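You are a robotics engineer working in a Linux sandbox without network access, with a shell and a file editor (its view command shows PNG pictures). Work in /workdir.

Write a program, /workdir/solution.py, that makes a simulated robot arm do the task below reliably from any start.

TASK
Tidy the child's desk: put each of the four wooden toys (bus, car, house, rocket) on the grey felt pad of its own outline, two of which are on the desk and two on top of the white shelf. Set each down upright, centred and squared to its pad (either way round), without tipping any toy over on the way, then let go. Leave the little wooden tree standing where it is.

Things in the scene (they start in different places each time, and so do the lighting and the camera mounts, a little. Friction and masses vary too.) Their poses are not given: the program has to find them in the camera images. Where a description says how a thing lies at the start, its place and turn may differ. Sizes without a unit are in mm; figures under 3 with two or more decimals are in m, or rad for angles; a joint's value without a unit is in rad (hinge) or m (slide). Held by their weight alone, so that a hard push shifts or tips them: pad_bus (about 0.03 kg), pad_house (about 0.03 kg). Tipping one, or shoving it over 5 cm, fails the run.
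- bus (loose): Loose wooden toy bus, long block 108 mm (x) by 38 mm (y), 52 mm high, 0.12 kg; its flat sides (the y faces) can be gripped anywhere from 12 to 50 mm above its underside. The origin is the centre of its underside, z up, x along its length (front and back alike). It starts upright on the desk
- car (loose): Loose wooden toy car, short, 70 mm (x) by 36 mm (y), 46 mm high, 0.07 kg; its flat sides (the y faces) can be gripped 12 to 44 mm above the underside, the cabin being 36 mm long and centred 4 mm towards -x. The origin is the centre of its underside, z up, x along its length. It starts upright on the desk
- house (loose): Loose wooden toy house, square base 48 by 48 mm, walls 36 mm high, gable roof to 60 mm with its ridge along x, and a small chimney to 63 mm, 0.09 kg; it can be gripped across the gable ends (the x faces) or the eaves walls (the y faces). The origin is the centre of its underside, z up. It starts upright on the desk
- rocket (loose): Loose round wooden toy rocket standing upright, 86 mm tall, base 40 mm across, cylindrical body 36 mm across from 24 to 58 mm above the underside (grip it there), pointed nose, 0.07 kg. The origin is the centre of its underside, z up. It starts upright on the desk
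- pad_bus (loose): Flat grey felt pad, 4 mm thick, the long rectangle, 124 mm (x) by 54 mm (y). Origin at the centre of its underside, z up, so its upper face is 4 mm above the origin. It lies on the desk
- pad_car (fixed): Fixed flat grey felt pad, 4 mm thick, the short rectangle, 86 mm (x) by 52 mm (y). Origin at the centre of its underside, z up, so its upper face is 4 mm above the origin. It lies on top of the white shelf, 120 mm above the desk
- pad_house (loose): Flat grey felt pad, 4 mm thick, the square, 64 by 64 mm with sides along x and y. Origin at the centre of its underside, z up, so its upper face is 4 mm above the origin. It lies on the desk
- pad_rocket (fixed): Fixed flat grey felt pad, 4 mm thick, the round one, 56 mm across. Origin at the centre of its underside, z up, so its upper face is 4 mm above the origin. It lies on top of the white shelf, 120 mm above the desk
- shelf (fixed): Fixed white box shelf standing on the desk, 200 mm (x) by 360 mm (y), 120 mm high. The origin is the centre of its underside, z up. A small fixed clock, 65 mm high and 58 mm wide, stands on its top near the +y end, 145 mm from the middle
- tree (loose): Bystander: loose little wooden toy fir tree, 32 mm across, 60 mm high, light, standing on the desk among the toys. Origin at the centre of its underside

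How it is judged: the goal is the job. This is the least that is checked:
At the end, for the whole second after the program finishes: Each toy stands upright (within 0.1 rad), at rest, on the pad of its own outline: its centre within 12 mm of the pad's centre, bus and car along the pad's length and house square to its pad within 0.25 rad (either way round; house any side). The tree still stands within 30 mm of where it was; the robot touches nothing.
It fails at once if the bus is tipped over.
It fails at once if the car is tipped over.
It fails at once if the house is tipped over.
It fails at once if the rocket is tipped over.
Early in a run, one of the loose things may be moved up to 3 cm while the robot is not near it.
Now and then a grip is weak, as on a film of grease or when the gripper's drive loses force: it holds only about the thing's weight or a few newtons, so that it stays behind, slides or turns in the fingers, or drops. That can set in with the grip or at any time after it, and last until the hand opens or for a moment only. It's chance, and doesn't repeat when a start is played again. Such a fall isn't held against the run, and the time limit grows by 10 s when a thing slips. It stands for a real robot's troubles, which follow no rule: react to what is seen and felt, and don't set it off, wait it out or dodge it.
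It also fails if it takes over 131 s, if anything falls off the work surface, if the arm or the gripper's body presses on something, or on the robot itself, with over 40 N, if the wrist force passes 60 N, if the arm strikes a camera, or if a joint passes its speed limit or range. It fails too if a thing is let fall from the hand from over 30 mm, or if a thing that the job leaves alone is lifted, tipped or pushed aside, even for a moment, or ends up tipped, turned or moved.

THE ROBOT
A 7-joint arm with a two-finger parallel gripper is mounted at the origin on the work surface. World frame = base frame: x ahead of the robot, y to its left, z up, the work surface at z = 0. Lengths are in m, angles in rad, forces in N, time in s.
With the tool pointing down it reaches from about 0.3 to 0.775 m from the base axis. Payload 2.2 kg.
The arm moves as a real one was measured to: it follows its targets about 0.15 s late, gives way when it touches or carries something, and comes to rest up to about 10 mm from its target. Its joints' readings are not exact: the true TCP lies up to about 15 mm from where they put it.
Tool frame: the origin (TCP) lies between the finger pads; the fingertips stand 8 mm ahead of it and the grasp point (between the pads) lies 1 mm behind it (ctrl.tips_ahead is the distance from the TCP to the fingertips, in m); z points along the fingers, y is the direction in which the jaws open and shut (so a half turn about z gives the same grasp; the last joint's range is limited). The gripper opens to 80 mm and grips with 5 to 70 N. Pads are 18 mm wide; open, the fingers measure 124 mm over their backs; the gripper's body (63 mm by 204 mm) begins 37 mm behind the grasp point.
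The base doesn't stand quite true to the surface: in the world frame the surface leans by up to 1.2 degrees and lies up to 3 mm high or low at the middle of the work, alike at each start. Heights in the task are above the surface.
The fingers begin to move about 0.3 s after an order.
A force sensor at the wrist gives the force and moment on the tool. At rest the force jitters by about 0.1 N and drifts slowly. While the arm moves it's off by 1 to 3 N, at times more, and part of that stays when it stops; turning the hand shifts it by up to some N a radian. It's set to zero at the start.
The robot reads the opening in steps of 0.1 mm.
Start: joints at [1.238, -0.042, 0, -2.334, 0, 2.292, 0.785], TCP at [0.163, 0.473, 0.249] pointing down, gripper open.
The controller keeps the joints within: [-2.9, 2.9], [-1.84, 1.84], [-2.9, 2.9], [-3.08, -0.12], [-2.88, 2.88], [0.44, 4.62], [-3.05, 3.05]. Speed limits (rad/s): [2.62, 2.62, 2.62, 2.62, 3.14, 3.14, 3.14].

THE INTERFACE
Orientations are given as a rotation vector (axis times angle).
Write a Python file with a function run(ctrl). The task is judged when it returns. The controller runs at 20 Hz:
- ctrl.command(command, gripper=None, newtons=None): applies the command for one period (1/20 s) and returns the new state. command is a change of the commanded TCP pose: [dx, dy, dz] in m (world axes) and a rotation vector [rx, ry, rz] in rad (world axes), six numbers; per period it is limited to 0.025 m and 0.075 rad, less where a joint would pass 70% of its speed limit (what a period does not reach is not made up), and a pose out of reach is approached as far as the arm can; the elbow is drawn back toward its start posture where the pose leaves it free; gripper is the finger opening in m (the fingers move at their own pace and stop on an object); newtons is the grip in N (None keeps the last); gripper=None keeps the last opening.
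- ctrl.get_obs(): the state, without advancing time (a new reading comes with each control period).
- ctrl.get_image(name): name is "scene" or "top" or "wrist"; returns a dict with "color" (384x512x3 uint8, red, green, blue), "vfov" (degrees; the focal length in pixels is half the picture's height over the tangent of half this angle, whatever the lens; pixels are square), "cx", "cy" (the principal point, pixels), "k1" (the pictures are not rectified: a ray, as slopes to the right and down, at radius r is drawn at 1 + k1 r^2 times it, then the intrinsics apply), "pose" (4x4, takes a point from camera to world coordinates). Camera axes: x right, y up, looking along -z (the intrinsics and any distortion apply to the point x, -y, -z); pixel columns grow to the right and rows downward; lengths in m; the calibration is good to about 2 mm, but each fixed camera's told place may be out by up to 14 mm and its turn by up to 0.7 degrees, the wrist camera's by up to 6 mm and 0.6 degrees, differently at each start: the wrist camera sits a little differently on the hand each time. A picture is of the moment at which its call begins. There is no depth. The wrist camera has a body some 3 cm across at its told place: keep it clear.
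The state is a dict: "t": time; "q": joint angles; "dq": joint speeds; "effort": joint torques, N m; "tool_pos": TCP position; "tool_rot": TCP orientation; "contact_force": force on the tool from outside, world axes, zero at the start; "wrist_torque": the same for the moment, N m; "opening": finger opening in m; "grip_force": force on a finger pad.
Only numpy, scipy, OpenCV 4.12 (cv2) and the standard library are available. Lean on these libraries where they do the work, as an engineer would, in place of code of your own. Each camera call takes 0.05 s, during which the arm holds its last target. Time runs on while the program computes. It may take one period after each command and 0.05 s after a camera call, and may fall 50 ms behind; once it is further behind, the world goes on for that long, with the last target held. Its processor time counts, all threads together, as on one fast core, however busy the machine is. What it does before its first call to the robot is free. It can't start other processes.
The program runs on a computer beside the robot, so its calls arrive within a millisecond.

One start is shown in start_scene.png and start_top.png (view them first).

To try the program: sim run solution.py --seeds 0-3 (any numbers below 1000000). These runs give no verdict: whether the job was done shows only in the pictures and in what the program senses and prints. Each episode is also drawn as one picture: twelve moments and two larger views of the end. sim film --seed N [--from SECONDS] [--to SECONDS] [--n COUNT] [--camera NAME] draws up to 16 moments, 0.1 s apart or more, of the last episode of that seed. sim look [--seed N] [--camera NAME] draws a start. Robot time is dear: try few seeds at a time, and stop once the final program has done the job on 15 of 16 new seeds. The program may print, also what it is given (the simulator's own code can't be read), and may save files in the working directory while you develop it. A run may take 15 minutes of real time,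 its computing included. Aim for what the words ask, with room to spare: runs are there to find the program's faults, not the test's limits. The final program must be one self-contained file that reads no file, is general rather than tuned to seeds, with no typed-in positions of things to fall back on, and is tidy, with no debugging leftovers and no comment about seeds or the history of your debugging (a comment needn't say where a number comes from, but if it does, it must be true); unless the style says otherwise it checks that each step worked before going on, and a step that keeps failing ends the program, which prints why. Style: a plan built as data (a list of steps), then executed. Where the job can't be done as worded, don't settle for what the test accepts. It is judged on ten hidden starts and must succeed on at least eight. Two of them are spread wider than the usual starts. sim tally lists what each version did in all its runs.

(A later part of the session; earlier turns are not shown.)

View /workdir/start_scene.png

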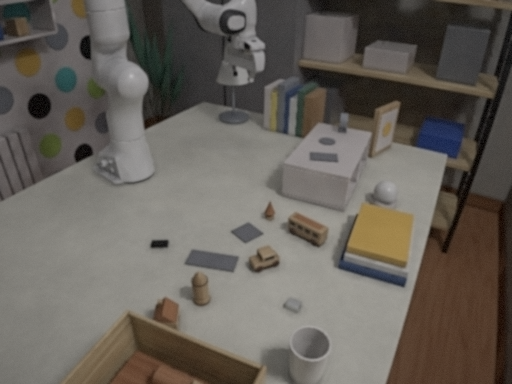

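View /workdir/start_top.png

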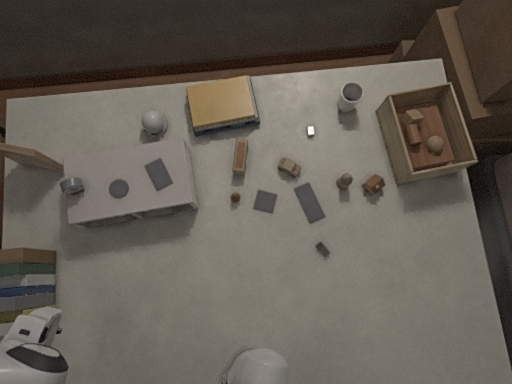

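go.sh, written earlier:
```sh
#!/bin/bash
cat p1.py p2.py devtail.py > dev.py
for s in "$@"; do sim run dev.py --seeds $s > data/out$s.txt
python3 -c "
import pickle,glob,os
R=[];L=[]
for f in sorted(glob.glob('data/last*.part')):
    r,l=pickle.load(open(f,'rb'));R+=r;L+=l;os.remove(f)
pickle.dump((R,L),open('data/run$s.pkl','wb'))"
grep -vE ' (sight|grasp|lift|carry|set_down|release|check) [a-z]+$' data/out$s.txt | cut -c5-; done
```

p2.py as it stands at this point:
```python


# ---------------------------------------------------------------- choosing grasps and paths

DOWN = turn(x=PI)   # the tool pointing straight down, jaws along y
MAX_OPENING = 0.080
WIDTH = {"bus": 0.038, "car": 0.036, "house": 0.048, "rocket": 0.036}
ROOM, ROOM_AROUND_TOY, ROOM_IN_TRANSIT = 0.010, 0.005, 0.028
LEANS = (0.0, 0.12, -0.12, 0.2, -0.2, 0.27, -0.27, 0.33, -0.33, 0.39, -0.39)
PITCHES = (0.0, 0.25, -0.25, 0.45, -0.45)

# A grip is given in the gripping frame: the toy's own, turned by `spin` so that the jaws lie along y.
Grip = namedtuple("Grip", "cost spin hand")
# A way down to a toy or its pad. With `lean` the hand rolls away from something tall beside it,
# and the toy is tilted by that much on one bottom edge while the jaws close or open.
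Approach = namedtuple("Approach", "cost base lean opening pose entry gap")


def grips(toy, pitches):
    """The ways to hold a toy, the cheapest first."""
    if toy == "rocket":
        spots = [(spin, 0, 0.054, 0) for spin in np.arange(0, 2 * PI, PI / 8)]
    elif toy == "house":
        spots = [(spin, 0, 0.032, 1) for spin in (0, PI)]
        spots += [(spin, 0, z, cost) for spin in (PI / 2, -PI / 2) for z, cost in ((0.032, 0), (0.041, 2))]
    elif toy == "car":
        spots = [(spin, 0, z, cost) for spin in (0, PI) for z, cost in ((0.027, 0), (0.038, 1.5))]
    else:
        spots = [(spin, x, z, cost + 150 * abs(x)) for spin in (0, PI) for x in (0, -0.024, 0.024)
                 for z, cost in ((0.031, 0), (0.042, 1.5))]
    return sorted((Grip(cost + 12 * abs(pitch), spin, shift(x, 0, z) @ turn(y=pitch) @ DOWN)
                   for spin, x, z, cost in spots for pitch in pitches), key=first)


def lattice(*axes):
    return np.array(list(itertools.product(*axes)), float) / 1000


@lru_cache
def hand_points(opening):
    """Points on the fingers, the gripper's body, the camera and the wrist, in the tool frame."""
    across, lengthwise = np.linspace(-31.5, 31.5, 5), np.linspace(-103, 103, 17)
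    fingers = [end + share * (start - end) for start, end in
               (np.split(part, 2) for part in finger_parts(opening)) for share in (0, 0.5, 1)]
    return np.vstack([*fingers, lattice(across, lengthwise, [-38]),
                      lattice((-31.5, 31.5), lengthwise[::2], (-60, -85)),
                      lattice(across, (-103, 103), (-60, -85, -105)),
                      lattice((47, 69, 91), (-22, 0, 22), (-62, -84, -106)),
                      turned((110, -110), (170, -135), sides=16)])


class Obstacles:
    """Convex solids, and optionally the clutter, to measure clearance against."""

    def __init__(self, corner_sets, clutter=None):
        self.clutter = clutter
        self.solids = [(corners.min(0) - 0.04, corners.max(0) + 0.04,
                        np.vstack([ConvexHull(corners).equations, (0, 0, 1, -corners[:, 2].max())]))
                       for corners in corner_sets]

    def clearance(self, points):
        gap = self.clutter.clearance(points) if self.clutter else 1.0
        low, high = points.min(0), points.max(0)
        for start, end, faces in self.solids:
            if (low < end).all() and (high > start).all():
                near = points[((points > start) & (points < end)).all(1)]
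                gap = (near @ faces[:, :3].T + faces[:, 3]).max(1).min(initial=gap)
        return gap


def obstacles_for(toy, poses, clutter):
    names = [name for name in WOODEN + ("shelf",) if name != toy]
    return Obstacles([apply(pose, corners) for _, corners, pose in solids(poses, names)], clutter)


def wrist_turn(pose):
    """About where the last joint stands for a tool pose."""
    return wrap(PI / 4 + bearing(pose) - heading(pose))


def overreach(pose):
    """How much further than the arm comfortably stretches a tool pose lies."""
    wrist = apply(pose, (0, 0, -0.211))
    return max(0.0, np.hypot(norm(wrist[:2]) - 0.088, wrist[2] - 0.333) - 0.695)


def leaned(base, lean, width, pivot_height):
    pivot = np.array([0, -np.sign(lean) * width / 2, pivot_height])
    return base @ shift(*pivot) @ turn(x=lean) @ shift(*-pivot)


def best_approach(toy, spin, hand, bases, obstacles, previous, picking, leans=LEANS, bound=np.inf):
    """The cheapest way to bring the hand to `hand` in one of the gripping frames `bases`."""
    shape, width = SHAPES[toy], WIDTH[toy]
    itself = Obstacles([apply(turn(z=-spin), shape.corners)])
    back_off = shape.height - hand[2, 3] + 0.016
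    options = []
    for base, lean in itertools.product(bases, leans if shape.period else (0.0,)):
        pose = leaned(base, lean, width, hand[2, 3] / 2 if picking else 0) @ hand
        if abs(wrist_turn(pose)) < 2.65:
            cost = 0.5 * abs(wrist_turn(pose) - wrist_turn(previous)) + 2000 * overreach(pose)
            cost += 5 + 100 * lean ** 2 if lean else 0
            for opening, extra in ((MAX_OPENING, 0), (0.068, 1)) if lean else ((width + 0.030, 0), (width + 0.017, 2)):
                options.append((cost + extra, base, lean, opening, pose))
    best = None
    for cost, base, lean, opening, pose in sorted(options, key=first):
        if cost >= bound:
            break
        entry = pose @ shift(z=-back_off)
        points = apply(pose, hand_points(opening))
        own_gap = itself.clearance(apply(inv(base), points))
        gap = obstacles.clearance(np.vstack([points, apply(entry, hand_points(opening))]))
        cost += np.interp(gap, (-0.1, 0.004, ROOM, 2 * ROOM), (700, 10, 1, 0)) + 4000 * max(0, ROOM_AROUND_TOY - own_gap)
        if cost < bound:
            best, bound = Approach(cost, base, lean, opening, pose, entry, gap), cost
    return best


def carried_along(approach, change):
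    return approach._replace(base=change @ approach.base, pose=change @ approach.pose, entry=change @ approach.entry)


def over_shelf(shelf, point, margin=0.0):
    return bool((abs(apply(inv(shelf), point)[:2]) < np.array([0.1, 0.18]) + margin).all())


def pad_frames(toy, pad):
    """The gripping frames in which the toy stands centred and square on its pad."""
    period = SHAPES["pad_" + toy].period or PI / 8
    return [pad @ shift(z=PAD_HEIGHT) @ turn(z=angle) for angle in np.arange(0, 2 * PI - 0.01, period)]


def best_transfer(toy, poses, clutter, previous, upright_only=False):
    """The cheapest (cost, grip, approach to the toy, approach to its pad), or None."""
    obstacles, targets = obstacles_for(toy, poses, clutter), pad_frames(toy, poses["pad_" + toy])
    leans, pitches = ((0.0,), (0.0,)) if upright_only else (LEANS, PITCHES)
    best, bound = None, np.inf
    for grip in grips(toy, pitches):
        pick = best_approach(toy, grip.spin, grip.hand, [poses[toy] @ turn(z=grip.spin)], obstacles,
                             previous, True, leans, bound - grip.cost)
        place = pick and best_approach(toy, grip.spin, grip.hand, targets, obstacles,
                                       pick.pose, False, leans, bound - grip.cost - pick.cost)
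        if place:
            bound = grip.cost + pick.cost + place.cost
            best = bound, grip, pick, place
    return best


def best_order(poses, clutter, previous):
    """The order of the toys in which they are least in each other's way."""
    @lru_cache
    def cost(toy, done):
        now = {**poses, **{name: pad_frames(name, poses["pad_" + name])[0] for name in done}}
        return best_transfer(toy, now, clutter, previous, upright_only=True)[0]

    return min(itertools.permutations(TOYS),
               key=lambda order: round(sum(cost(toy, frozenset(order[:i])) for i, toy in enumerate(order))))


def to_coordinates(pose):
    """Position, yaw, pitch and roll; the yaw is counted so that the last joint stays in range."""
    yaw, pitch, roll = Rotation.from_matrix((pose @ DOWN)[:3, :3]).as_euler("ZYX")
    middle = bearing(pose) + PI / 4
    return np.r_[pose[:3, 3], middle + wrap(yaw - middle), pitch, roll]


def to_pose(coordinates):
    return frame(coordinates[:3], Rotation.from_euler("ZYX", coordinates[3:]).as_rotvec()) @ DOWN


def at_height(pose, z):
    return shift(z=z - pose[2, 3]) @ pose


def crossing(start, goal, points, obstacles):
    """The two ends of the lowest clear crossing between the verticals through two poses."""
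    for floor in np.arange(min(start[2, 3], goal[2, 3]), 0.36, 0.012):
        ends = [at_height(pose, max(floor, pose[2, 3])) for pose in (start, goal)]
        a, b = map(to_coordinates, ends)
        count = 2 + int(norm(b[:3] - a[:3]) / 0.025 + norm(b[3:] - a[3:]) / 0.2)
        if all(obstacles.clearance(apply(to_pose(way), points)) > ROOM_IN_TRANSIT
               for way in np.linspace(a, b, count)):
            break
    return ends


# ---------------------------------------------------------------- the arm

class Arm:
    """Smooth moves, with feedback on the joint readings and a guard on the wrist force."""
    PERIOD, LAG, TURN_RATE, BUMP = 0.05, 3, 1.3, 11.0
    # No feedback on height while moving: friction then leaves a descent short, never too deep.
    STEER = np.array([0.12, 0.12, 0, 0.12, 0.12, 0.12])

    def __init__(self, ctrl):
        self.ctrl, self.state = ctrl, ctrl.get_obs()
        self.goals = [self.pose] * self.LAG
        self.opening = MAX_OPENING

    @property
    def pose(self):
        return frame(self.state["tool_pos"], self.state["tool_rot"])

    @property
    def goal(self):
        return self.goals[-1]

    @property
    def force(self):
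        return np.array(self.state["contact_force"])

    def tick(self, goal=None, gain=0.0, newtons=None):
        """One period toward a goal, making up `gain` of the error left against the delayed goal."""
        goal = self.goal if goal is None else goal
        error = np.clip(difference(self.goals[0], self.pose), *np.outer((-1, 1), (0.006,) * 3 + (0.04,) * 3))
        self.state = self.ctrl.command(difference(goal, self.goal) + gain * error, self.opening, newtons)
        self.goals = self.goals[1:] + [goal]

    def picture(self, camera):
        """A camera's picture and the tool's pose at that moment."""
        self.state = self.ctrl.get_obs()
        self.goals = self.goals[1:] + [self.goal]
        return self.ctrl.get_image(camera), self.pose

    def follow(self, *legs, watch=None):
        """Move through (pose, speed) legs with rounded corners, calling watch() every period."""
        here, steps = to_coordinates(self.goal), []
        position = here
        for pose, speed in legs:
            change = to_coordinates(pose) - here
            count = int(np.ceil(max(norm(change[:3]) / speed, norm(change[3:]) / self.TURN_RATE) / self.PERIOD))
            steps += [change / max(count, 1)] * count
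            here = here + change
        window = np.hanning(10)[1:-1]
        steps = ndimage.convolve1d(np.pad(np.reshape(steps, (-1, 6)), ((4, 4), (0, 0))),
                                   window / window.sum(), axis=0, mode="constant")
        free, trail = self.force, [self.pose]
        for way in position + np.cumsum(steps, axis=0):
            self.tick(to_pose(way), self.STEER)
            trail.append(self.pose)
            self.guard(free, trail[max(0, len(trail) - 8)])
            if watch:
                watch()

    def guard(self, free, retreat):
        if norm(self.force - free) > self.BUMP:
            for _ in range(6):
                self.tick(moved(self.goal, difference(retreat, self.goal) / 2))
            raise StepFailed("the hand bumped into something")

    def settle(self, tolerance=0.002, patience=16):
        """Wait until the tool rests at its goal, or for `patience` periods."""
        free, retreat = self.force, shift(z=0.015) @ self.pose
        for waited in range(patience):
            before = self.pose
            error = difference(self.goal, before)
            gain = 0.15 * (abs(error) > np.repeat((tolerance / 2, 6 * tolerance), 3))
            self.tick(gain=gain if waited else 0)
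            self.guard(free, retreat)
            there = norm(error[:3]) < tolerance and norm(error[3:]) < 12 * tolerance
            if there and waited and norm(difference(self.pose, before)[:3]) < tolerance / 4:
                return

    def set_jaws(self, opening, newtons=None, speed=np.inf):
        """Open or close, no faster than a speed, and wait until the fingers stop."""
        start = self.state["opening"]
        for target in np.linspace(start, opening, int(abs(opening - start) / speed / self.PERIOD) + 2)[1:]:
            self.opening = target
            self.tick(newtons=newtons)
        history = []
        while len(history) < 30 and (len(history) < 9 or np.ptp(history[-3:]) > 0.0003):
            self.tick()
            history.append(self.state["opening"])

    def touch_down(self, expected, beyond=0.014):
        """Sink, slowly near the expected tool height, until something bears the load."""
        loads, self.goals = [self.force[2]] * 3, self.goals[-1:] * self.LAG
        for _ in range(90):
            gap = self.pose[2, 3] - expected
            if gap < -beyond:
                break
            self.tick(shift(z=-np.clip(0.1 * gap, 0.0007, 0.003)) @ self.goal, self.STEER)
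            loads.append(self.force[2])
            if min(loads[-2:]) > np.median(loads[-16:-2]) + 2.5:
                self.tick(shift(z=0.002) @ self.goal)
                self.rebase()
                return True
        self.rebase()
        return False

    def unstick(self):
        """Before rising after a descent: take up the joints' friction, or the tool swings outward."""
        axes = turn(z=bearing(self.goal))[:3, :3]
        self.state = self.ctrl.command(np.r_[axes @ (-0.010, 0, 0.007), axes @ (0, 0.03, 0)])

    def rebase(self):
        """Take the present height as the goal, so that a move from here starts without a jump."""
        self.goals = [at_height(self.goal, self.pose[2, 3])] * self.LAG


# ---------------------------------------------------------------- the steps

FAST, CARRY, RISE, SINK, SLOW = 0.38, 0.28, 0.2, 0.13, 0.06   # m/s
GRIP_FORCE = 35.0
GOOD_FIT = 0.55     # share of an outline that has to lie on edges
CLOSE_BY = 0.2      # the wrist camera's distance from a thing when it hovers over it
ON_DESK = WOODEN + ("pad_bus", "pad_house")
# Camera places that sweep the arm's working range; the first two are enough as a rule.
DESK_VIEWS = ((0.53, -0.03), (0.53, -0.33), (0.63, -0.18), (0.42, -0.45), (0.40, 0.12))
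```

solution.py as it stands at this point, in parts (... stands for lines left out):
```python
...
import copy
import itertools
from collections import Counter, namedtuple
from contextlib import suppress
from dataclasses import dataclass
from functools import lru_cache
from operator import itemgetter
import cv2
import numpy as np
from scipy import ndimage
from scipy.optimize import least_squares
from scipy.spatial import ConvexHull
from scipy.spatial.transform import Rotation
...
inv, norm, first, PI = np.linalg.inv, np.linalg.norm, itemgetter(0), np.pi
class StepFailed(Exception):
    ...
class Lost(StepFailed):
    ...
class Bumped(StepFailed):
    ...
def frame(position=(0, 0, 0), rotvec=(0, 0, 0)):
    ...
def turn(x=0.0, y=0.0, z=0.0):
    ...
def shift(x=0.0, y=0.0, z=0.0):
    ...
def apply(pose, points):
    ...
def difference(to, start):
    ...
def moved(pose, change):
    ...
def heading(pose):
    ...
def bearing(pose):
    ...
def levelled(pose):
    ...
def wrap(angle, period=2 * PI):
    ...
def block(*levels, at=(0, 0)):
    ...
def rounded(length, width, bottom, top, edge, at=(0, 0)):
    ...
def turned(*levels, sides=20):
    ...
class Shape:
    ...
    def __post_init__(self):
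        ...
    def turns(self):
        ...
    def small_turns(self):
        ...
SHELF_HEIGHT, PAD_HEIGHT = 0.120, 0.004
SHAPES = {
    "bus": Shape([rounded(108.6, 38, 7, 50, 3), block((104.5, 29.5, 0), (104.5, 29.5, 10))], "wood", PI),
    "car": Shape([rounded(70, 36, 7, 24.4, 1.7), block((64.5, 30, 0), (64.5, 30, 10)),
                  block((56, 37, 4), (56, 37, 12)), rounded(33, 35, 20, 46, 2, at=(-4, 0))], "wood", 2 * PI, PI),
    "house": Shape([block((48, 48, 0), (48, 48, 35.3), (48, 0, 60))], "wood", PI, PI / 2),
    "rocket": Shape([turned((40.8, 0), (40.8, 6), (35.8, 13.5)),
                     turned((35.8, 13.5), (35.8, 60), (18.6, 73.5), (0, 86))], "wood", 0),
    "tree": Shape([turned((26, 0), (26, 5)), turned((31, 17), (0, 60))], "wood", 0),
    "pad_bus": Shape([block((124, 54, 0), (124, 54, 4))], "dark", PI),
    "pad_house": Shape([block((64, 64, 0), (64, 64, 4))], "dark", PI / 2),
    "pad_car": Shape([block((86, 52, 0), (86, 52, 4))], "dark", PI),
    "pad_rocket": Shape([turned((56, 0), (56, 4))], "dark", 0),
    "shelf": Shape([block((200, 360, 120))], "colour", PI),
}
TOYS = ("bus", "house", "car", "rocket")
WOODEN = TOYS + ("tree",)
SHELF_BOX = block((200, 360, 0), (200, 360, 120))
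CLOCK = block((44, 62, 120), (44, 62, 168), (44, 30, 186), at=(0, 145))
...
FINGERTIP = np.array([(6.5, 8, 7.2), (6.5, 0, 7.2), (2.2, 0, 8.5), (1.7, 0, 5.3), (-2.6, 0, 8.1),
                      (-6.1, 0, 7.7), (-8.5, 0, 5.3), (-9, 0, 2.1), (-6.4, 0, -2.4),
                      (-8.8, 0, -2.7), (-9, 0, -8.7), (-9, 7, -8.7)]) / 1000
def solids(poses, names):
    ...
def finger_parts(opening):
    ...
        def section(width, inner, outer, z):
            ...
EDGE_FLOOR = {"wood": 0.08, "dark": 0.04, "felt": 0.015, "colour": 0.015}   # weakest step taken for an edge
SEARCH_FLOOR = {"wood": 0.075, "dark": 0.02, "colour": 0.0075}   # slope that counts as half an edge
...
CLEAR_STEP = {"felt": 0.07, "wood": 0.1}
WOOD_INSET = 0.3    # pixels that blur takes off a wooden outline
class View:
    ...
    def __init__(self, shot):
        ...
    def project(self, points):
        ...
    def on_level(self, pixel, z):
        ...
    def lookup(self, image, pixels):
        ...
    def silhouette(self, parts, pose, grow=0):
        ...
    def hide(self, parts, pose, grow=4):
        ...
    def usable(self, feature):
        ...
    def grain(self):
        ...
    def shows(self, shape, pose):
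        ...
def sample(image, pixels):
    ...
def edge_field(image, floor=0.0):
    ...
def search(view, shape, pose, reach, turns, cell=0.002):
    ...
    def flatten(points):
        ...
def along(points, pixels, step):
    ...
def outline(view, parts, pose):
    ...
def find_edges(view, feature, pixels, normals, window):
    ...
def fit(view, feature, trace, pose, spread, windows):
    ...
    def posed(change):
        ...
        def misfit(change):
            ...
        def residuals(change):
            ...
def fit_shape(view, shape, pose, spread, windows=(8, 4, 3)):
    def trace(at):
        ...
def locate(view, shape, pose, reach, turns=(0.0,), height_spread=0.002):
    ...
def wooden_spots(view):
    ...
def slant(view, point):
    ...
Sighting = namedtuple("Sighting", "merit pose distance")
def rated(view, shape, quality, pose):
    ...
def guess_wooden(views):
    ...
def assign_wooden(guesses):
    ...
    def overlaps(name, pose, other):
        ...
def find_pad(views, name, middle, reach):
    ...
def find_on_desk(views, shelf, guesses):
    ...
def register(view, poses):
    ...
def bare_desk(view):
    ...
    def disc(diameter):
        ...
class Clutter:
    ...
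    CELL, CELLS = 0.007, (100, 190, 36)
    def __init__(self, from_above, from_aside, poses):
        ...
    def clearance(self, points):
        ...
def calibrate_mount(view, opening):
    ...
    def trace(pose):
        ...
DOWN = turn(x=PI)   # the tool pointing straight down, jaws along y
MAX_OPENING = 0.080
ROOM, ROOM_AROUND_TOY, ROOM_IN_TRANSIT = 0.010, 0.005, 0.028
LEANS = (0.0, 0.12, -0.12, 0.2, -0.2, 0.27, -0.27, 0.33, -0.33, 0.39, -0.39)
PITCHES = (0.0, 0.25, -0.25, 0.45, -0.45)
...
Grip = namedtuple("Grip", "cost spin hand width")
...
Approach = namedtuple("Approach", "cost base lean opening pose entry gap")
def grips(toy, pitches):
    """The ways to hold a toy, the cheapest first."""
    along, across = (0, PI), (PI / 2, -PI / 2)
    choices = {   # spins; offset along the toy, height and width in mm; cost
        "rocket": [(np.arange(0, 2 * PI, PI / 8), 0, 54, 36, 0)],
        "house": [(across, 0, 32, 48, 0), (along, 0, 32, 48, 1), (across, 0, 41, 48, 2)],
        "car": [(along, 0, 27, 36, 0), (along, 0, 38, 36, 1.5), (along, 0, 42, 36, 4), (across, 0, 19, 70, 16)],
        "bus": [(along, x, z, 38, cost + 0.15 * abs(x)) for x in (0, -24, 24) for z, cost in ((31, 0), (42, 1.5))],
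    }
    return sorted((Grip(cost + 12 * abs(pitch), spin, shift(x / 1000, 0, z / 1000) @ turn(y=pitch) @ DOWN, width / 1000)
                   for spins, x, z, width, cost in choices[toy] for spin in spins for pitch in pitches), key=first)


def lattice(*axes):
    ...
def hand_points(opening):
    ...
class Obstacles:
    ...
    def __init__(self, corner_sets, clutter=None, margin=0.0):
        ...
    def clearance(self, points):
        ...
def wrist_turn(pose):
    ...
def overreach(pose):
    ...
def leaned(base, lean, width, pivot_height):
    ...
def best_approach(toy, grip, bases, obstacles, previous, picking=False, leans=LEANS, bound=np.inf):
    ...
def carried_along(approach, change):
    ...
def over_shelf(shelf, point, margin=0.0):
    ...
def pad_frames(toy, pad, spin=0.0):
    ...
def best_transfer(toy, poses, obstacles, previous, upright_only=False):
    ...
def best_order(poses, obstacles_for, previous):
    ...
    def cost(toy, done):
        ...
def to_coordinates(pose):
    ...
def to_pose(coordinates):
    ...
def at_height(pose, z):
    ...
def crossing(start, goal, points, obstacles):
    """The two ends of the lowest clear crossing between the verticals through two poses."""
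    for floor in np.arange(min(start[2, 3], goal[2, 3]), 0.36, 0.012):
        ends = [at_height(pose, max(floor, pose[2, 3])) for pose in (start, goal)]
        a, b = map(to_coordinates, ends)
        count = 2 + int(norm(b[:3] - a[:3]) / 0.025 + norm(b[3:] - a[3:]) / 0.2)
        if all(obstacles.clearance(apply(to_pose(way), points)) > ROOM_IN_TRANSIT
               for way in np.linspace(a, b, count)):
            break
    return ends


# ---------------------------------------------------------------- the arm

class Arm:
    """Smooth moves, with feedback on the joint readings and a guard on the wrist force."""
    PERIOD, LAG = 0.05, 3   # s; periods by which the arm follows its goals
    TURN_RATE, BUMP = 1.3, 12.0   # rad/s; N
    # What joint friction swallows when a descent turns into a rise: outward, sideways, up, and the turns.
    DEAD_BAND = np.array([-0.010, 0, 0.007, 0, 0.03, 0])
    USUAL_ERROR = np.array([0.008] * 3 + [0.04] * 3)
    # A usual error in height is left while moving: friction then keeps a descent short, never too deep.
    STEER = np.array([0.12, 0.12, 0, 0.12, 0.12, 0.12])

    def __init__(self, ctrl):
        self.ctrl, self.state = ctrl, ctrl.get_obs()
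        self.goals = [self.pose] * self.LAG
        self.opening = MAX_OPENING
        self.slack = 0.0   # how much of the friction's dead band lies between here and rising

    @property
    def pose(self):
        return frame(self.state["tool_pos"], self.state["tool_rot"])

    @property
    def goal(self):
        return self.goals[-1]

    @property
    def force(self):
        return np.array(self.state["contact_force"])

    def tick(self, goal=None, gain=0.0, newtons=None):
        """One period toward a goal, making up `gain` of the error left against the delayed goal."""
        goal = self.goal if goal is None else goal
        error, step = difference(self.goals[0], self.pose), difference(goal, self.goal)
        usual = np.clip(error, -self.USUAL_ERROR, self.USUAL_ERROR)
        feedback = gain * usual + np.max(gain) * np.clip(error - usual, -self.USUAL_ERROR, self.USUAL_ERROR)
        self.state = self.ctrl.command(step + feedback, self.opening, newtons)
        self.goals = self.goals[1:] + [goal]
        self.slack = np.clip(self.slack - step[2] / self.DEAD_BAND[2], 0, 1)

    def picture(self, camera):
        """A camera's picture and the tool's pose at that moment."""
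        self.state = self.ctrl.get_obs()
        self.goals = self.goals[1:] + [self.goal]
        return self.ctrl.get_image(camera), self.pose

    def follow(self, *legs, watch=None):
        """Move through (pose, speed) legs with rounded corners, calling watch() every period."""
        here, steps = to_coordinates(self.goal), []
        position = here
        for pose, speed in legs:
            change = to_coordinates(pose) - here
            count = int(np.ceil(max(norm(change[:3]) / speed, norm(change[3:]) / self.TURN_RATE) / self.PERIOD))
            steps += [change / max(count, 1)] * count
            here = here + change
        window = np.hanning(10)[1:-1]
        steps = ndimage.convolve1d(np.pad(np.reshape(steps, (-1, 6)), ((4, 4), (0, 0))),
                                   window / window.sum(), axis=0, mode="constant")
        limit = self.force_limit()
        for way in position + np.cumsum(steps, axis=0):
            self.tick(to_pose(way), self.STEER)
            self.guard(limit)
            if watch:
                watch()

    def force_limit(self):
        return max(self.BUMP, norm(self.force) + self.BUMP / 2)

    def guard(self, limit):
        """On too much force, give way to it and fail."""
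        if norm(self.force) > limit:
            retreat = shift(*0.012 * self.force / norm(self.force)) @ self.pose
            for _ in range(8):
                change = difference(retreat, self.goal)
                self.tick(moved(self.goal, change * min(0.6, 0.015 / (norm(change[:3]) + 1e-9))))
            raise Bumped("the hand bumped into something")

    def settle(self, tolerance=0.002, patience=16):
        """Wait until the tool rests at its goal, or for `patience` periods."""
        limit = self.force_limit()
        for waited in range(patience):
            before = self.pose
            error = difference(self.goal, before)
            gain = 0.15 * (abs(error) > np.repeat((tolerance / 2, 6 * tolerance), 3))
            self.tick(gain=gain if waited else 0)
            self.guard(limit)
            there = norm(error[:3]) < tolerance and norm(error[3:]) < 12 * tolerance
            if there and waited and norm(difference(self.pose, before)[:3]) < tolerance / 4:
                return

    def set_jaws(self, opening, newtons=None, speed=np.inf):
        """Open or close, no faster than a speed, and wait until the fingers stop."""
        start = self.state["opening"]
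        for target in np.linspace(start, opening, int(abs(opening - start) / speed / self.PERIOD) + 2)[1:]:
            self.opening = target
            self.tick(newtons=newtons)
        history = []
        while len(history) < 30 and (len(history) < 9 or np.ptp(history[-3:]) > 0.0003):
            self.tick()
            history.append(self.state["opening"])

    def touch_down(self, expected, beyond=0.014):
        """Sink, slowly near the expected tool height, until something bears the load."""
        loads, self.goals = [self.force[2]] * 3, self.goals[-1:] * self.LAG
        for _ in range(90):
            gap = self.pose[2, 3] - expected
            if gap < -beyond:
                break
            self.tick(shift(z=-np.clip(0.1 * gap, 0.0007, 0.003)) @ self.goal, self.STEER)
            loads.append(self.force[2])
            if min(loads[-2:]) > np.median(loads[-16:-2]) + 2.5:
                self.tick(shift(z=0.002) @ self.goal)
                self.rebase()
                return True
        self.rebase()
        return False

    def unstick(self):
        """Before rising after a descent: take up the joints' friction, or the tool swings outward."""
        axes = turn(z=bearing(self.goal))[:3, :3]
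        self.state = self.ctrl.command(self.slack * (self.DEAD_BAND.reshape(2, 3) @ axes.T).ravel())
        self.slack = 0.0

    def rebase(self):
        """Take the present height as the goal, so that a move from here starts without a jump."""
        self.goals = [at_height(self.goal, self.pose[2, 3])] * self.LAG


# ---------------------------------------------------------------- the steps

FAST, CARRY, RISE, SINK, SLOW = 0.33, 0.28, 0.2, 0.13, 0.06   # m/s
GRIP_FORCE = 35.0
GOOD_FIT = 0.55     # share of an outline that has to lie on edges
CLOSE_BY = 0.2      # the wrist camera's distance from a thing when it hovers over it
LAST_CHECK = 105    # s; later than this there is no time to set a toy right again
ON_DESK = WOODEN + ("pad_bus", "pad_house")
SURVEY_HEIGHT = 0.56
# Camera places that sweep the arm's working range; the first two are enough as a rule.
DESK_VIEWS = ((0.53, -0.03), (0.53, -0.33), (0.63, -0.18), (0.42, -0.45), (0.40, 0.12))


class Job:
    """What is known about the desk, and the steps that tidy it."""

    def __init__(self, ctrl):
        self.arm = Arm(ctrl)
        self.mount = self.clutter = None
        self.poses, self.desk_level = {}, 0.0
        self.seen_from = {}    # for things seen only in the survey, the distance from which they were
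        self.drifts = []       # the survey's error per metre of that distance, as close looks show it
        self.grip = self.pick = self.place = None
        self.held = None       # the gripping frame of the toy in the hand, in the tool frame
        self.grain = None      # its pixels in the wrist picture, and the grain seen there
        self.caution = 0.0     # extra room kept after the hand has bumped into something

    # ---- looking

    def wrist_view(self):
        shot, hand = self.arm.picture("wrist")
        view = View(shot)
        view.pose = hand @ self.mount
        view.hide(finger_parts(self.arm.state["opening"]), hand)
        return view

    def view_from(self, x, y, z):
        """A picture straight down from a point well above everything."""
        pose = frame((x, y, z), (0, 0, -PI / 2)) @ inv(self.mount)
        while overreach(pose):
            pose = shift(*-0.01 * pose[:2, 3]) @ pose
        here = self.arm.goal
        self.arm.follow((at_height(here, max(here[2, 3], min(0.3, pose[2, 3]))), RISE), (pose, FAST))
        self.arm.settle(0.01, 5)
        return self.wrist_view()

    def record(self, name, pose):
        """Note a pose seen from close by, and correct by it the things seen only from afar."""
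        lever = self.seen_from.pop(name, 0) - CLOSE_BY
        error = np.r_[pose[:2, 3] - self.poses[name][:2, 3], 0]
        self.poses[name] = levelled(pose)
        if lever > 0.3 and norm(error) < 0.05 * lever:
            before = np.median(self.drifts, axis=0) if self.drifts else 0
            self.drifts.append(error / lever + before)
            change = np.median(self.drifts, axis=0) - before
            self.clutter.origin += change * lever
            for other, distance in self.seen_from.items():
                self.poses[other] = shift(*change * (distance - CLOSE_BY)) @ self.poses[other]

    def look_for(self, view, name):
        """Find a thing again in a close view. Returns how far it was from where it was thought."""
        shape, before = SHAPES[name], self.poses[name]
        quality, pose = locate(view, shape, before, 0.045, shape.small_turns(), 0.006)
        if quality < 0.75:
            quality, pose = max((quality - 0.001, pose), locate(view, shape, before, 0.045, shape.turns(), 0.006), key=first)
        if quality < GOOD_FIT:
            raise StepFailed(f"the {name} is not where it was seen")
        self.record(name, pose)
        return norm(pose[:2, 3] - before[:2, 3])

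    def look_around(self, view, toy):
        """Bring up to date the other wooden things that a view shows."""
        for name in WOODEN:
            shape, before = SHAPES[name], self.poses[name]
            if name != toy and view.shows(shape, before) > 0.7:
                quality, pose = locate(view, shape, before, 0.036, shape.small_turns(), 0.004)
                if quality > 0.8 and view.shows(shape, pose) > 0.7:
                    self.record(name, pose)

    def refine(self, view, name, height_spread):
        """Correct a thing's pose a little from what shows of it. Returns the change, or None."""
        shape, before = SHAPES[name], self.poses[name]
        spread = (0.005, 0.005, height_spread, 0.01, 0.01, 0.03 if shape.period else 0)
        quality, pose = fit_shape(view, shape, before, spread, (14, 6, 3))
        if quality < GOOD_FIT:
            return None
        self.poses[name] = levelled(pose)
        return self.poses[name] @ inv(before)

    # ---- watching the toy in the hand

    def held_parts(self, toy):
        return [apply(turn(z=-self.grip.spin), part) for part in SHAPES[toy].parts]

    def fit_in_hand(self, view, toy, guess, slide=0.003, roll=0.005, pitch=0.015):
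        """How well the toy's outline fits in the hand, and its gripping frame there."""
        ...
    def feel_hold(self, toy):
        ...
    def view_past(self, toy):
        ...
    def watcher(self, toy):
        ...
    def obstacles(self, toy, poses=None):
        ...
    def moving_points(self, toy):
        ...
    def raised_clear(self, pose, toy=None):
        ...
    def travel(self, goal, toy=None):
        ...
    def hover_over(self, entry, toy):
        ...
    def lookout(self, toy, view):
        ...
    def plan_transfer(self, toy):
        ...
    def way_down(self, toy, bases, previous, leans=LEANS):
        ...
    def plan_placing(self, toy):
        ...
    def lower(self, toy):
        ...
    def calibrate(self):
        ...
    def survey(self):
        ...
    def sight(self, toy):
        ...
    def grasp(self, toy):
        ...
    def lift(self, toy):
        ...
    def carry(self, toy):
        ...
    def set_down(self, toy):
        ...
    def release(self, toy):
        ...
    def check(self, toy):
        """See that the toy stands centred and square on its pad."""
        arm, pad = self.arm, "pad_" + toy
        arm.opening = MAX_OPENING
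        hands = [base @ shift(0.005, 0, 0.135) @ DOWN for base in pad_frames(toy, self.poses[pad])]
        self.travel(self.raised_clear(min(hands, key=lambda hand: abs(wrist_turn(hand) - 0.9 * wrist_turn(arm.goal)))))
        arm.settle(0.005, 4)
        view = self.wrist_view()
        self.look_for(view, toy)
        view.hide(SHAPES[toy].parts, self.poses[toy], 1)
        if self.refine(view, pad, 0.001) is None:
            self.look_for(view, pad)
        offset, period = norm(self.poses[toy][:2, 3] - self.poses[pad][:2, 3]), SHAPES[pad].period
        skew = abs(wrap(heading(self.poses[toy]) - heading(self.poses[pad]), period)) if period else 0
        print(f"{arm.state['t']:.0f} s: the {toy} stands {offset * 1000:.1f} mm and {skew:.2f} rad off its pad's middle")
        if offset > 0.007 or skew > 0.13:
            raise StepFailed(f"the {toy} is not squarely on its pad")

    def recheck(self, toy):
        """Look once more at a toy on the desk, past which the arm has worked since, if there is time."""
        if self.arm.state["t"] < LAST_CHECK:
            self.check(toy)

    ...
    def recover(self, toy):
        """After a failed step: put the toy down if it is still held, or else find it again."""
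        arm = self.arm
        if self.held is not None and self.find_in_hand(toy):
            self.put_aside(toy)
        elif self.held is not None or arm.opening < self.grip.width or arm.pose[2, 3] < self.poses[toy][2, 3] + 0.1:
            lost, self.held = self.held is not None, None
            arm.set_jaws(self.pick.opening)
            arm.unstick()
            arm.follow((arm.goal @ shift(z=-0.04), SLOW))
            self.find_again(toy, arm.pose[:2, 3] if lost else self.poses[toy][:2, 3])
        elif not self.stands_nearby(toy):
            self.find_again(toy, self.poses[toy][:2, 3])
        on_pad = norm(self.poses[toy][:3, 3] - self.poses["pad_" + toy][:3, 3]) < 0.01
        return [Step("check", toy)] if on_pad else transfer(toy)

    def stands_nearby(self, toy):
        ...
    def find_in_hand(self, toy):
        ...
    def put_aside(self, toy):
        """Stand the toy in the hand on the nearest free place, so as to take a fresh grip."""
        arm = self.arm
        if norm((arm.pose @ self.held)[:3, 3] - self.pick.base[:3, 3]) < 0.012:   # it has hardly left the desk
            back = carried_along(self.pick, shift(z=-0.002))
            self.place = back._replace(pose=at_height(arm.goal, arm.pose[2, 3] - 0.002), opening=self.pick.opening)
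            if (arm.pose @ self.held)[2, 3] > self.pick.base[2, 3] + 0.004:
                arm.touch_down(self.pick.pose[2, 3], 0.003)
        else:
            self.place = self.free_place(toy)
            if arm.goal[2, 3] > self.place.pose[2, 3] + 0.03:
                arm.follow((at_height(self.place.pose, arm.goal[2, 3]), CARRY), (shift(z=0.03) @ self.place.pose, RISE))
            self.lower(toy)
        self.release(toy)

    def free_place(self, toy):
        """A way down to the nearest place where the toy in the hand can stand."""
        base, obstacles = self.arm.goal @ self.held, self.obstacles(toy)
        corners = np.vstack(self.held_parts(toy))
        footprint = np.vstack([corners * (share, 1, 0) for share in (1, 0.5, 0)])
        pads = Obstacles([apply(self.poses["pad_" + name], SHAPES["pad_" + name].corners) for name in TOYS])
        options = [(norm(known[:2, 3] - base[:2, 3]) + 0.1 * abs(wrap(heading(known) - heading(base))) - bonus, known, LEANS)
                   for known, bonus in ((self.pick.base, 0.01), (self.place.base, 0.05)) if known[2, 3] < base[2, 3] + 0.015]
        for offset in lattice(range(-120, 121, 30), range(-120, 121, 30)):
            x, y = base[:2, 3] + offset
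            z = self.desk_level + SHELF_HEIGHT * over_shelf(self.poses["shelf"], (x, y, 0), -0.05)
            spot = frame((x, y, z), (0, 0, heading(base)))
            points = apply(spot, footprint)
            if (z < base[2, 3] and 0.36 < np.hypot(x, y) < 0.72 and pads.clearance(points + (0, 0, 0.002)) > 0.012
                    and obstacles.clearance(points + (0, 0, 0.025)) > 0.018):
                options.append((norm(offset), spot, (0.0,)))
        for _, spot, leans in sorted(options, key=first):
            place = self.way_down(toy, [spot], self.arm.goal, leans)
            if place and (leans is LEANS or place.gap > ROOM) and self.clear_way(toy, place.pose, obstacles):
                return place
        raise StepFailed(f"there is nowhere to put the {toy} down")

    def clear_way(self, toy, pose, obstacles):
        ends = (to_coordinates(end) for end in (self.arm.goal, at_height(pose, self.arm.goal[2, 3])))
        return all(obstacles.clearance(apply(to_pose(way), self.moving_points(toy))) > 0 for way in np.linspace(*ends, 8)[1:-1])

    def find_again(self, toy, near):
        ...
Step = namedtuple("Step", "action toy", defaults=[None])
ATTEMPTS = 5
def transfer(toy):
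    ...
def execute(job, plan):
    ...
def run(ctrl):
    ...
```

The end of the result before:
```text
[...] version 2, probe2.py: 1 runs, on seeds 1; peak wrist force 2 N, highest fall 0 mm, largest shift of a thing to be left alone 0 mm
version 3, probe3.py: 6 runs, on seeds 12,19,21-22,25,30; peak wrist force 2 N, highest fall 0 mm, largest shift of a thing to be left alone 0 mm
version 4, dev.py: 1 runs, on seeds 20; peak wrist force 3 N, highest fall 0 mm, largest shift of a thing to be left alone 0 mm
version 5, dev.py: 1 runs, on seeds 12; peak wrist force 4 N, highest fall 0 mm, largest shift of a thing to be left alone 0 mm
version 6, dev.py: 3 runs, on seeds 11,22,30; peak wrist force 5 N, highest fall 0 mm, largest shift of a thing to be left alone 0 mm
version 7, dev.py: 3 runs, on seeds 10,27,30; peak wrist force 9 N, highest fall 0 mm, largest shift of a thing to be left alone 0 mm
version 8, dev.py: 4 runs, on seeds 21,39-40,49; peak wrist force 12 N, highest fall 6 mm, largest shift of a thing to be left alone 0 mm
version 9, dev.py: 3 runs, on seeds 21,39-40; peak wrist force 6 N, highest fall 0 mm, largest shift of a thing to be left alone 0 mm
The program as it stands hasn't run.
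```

```bash
cd /workdir && cat > inject.py <<'EOF'

_lift, _feel, _setdown = Job.lift, Job.feel_hold, Job.set_down
_done = set()
def lift(self, toy):
    _lift(self, toy)
    if toy == "house" and "drop" not in _done:
        _done.add("drop"); log("INJECT drop")
        self.arm.set_jaws(0.07); self.arm.follow((shift(z=0.06) @ self.arm.goal, RISE)); self.arm.set_jaws(0.0)
    self._t_lift = self.arm.state["t"]
def feel(self, toy):
    if toy == "rocket" and "mid" not in _done and getattr(self, "_toy", None) == toy and self.arm.state["t"] > self._t_lift + 1.7:
        _done.add("mid"); log("INJECT alarm")
        raise StepFailed("fake alarm")
    _feel(self, toy)
_carry = Job.carry
def carry(self, toy):
    self._toy = toy
    _carry(self, toy)
Job.lift, Job.feel_hold, Job.carry = lift, feel, carry
EOF
cat src.py devtail.py inject.py > devi.py; sim run devi.py --seeds 53 > data/outi.txt; rm -f data/last*.part; grep -vE "refine|neighbour" data/outi.txt | cut -c1-170
```

```text
seed 53: ran (106.78 s, 3.43 s of it while the program computed)
  peaks (forces smoothed over 0.04 s; joint_speed as a share of its limit): {'wrist_N': 4.67, 'joint_speed': 0.58}
  printed:
    0.0 calibrate None
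    0.1 survey None
    3.6   shelf 0.94 1.0 [-4.5 -0.1 -2.4  1.5 -0.   2.8]
    8.6   merits {'shelf': 1.0, 'pad_car': 1.03, 'pad_rocket': 0.83, 'bus': 0.96, 'house': 0.93, 'car': 0.89, 'rocket': 0.9, 'tree': 0.96, 'pad_bus': 1.01, 'pad_house': 0
    9.1 sight bus
    9.2   plan bus 17.6 spin 0 [  0.  31. 250.] [(0.3, 0.0, 0.068, 0.022), (14.3, -0.27, 0.08, 0.01)]
    11.3   update bus 1.0 [-5.   2.8  6.7  2.9 -1.9  6.1]
    11.5   plan bus 17.6 spin 0 [ 0. 31.  0.] [(0.2, 0.0, 0.068, 0.018), (17.3, 0.33, 0.08, 0.01)]
    11.5 grasp bus
    14.0   at grasp [  0.7   0.4  -1.   -1.2 -19.8   1.4]
    14.8   gripped 0.98 [ -0.1   0.2  -1.    1.3 -14.6  -0.9] 0.0379 34.8 [ 0.   0.1 -0.7]
    14.8 lift bus
    15.7 carry bus
    15.7   placing 16.7 0.33 0.08 0.012 True
    17.7   update pad_bus 0.93 [-1.8 -3.1  1.1  3.  -4.4  6.7]
    17.7   placing 15.1 0.27 0.08 0.009 True
    17.7 set_down bus
    21.0   touched True [-0.8 -0.3 -0.7 -1.1 -1.6 -2.4] [-1.1 -0.4  4.4]
    21.0 release bus
    24.5 check bus
    25.4   update bus 0.99 [ 3.1  1.   3.1  0.3 -7.4 -2.9]
    25 s: the bus stands 0.9 mm and 0.01 rad off its pad's middle
    25.4 sight house
    25.4   plan house 0.6 spin -1.57 [ 0. 32.  0.] [(0.3, 0.0, 0.078, 0.022), (0.3, 0.0, 0.078, 0.067)]
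    27.3   update house 0.99 [ 8.1  2.5  6.1 -1.3  3.9  8.3]
    27.3   plan house 0.3 spin -1.57 [ 0. 32.  0.] [(0.0, 0.0, 0.078, 0.022), (0.3, 0.0, 0.078, 0.067)]
    27.3 grasp house
    30.2   at grasp [-0.9  0.9 -1.   0.6 -0.1 -4.8]
    31.0   gripped 0.97 [-0.3  0.1 -0.2 -1.5  9.7 -3.8] 0.0478 35.0 [0.7 0.  1.2]
    31.0 lift house
    31 s: lift failed: the grip on the house went weak
    31.1 recover house
    31.1   found in hand 0.98 [ 0.  -0.  -0.   1.4  6.5 -1.7]
    33.4 sight house
    33.4   plan house 0.3 spin -1.57 [ 0. 32.  0.] [(0.0, 0.0, 0.078, 0.021), (0.3, 0.0, 0.078, 0.067)]
    34.1   update house 0.93 [-0.3 -1.6  0.9  0.4  5.7  1.8]
    34.2   plan house 0.3 spin -1.57 [ 0. 32.  0.] [(0.0, 0.0, 0.078, 0.022), (0.3, 0.0, 0.078, 0.067)]
    34.2 grasp house
    37.9   at grasp [ 0.1  0.2 -0.4  2.2  1.   2.5]
    38.7   gripped 0.99 [-0.6  0.2 -0.  -1.7 10.7  1.5] 0.0478 35.0 [0.6 0.  0.2]
    38.7 lift house
    39.6 INJECT drop
    42.3 carry house
    42 s: carry failed: the house slid out of the fingers
    42.3 recover house
    47.5   again 1.0194482020853883 [ 476.2 -257.2    4.1]
    47.5 sight house
    47.5   plan house 0.8 spin -1.57 [ 0. 32.  0.] [(0.4, 0.0, 0.078, 0.022), (0.3, 0.0, 0.078, 0.067)]
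    49.1   update house 0.99 [ 1.3  3.8  1.6 -1.3  3.6  5.5]
    49.1   plan house 0.3 spin -1.57 [ 0. 32.  0.] [(0.0, 0.0, 0.078, 0.024), (0.3, 0.0, 0.078, 0.067)]
    49.1 grasp house
    51.5   at grasp [-1.   0.8 -1.4 -2.9  0.7 -2. ]
    52.3   gripped 0.97 [-0.4 -0.3  0.1 -1.6 11.4 -4.6] 0.0478 35.0 [ 0.7 -0.2  0.4]
    52.3 lift house
    53.2 carry house
    53.3   placing 0.0 0.0 0.078 0.07 True
    54.8   update pad_house 0.92 [ 5.7  1.2  4.  -6.1 -0.9 13.3]
    54.8   placing 0.0 0.0 0.078 0.071 True
    54.8 set_down house
    57.8   touched True [-0.3  0.6 -0.2  0.2 -5.9 -0.6] [-0.2  0.3  3.6]
    57.8 release house
    60.1 check house
    60.8   update house 0.99 [ -0.5  -3.9   1.6   4.1  -3.  -15.7]
    61 s: the house stands 0.6 mm and 0.01 rad off its pad's middle
    60.8 sight car
    60.8   plan car 3.2 spin 0 [ 0. 38.  0.] [(1.1, 0.0, 0.066, 0.042), (0.6, 0.0, 0.066, 0.02)]
    63.5   update car 0.88 [-1.2 -2.9 -1.5  2.5 -1.9  3.2]
    63.5   plan car 2.1 spin 0 [ 0. 38.  0.] [(0.0, 0.0, 0.066, 0.043), (0.6, 0.0, 0.066, 0.02)]
    63.5 grasp car
    66.2   at grasp [ 0.2 -0.3 -1.2 -0.4  0.6  2.8]
    67.0   gripped 0.96 [ 0.2 -0.1  0.8  0.8  9.5  1.5] 0.0358 35.0 [0.1 0.5 1.2]
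    67.0 lift car
    67.9 carry car
    67.9   placing 0.0 0.0 0.066 0.02 True
    71.4   update pad_car 1.0 [-3.2 -6.5 -5.2 -2.2 -4.8  6.5]
    71.4   placing 0.5 0.0 0.066 0.015 True
    71.4 set_down car
    74.9   touched True [-0.8 -0.7 -1.   1.8 -0.7 -1.9] [-0.3 -1.1  3.8]
    74.9 release car
    76.9 check car
    77.6   update car 0.71 [ -1.7  -1.6   6.8  -1.4   3.3 -17.5]
    77 s: the car stands 2.5 mm and 0.02 rad off its pad's middle
    77.6 sight rocket
    77.7   plan rocket 0.1 spin 1.96 [ 0. 54.  0.] [(0.1, 0.0, 0.066, 0.026), (0.0, 0.0, 0.066, 0.232)]
    80.5   update rocket 0.96 [-1.3 -2.4  8.  -6.3  1.5  0. ]
    80.6   plan rocket 0.0 spin 1.96 [ 0. 54.  0.] [(0.0, 0.0, 0.066, 0.027), (0.0, 0.0, 0.066, 0.232)]
    80.6 grasp rocket
    83.3   at grasp [0.  0.1 0.1 1.4 1.2 0.3]
    84.2   gripped 0.88 [ 0.3  0.1  0.6  3.2  1.4 -1.5] 0.035 35.0 [0.1 0.4 0.3]
    84.2 lift rocket
    85.1 carry rocket
    85.1   placing 0.0 0.0 0.066 0.233 True
    86.8 INJECT alarm
    87 s: carry failed: fake alarm
    86.8 recover rocket
    86.8   found in hand 0.88 [-0.3 -0.  -0.1  1.6 -6.9 -0.3]
    89.7   touched True [-0.2 -0.8  0.3 -4.6 -2.5  2.1] [-0.7 -0.6  3.6]
    92.0 sight rocket
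    92.0   plan rocket 0.1 spin 1.96 [ 0. 54.  0.] [(0.0, 0.0, 0.066, 0.059), (0.1, 0.0, 0.066, 0.232)]
    92.8   update rocket 0.97 [-0.1 -0.8  0.4 -0.5 -2.6 -0. ]
    92.8   plan rocket 0.1 spin 1.96 [ 0. 54.  0.] [(0.0, 0.0, 0.066, 0.059), (0.1, 0.0, 0.066, 0.232)]
    92.8 grasp rocket
    95.1   at grasp [-1.1 -0.3 -1.6 -2.2  1.3  0.5]
    96.0   gripped 0.89 [ 0.5  1.5  0.   0.  10.2 -3.2] 0.0349 35.0 [ 0.  -0.1 -0.3]
    96.0 lift rocket
    96.9 carry rocket
    96.9   placing 0.0 0.0 0.066 0.233 True
    99.3   update pad_rocket 0.95 [-3.4 -6.5 -4.2 -1.7  1.4 -0. ]
    99.4   placing 0.0 0.0 0.066 0.235 True
    99.4 set_down rocket
    102.5   touched True [ 1.1  0.2 -0.  -0.5 -1.1 -0.2] [-0.8 -1.1  3.8]
    102.5 release rocket
    104.7 check rocket
    105.4   update rocket 0.95 [ 0.  -1.1  0.7  3.5 -4.5  0. ]
    105 s: the rocket stands 0.6 mm and 0.00 rad off its pad's middle
    105.4 recheck bus
    All four toys stand on their pads.
    105.4 worst (30, 68.7)
    END 105.3917
seed 53 drawn, picture: /workdir/pics/film_24_53.png
1 run
```

```bash
cd /workdir && python3 - <<'EOF'
s=open('src.py').read()
def rep(a,b):
    global s
    assert s.count(a)==1,(a,s.count(a))
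    s=s.replace(a,b)
rep('''        offset, period = norm(self.poses[toy][:2, 3] - self.poses[pad][:2, 3]), SHAPES[pad].period
        skew = abs(wrap(heading(self.poses[toy]) - heading(self.poses[pad]), period)) if period else 0
        print(f"{arm.state['t']:.0f} s: the {toy} stands {offset * 1000:.1f} mm and {skew:.2f} rad off its pad's middle")
        if offset > 0.007 or skew > 0.13:
            raise StepFailed(f"the {toy} is not squarely on its pad")
''','''        offset, skew = self.misplacement(toy)
        print(f"{arm.state['t']:.0f} s: the {toy} stands on its pad, {offset * 1000:.1f} mm and {skew:.2f} rad off")
        if not self.well_placed(toy):
            if arm.state["t"] < LAST_REDO or not self.well_placed(toy, leeway=1.5):
                raise StepFailed(f"the {toy} is not squarely on its pad")
            print("There is no time left to better that.")
'''.replace("stands on its pad, {offset * 1000:.1f} mm and {skew:.2f} rad off","stands {offset * 1000:.1f} mm and {skew:.2f} rad off its pad"))
rep('''    # ---- watching the toy in the hand
''','''    def misplacement(self, toy):
        """How far a toy is from its pad's middle, and how far from square to it."""
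        here, pad, period = self.poses[toy], self.poses["pad_" + toy], SHAPES["pad_" + toy].period
        return norm(here[:2, 3] - pad[:2, 3]), abs(wrap(heading(here) - heading(pad), period)) if period else 0

    def well_placed(self, toy, leeway=1.0):
        offset, skew = self.misplacement(toy)
        return offset < MAX_OFFSET * leeway and skew < MAX_SKEW * leeway

    # ---- watching the toy in the hand
''')
rep('''        on_pad = norm(self.poses[toy][:3, 3] - self.poses["pad_" + toy][:3, 3]) < 0.01
        return [Step("check", toy)] if on_pad else transfer(toy)
''','''        return [Step("check", toy)] if self.well_placed(toy) else transfer(toy)
''')
rep('''LAST_CHECK = 105    # s; later than this there is no time to set a toy right again
''','''MAX_OFFSET, MAX_SKEW = 0.007, 0.13   # m, rad; a toy further off its pad is set down again
LAST_REDO = 108     # s; later than this there is no time for that
''')
rep('''self.arm.state["t"] < LAST_CHECK:''','''self.arm.state["t"] < LAST_REDO:''')
rep('''            quality, pose = max((quality - 0.001, pose), locate(view, shape, before, 0.045, shape.turns(), 0.006), key=first)
''','''            turned_round = locate(view, shape, before, 0.045, shape.turns(), 0.006)
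            quality, pose = max(turned_round, (quality, pose), key=first)
''')
rep('''                arm.follow((at_height(self.place.pose, arm.goal[2, 3]), CARRY), (shift(z=0.03) @ self.place.pose, RISE))
''','''                arm.follow((at_height(self.place.pose, arm.goal[2, 3]), CARRY),
                           (shift(z=0.03) @ self.place.pose, RISE))
''')
rep('''        options = [(norm(known[:2, 3] - base[:2, 3]) + 0.1 * abs(wrap(heading(known) - heading(base))) - bonus, known, LEANS)
                   for known, bonus in ((self.pick.base, 0.01), (self.place.base, 0.05)) if known[2, 3] < base[2, 3] + 0.015]
''','''        options = []
        for known, bonus in ((self.pick.base, 0.01), (self.place.base, 0.05)):
            if known[2, 3] < base[2, 3] + 0.015:
                change = difference(known, base)
                options.append((norm(change[:2]) + 0.1 * abs(change[5]) - bonus, known, LEANS))
''')
rep('''        return all(obstacles.clearance(apply(to_pose(way), self.moving_points(toy))) > 0 for way in np.linspace(*ends, 8)[1:-1])
''','''        points = self.moving_points(toy)
        return all(obstacles.clearance(apply(to_pose(way), points)) > 0 for way in np.linspace(*ends, 8)[1:-1])
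''')
rep('''    return sorted((Grip(cost + 12 * abs(pitch), spin, shift(x / 1000, 0, z / 1000) @ turn(y=pitch) @ DOWN, width / 1000)
                   for spins, x, z, width, cost in choices[toy] for spin in spins for pitch in pitches), key=first)
''','''    ways = [Grip(cost + 12 * abs(pitch), spin, shift(x / 1000, 0, z / 1000) @ turn(y=pitch) @ DOWN, width / 1000)
            for spins, x, z, width, cost in choices[toy] for spin in spins for pitch in pitches]
    return sorted(ways, key=first)
''')
rep('''        self.travel(self.raised_clear(min(hands, key=lambda hand: abs(wrist_turn(hand) - 0.9 * wrist_turn(arm.goal)))))
''','''        nearest = min(hands, key=lambda hand: abs(wrist_turn(hand) - 0.9 * wrist_turn(arm.goal)))
        self.travel(self.raised_clear(nearest))
''')
open('src.py','w').write(s)
EOF
./go.sh; awk 'length>120{print FILENAME": "FNR": "length}' solution.py; grep -n "log(\|# dev\|seed\|open(" solution.py; python3 -m pyflakes solution.py 2>&1 | head; python3 -c "import solution"; wc -l solution.py
```

```text
193:        red, green, blue = cv2.split(cv2.log(
1374 solution.py
```

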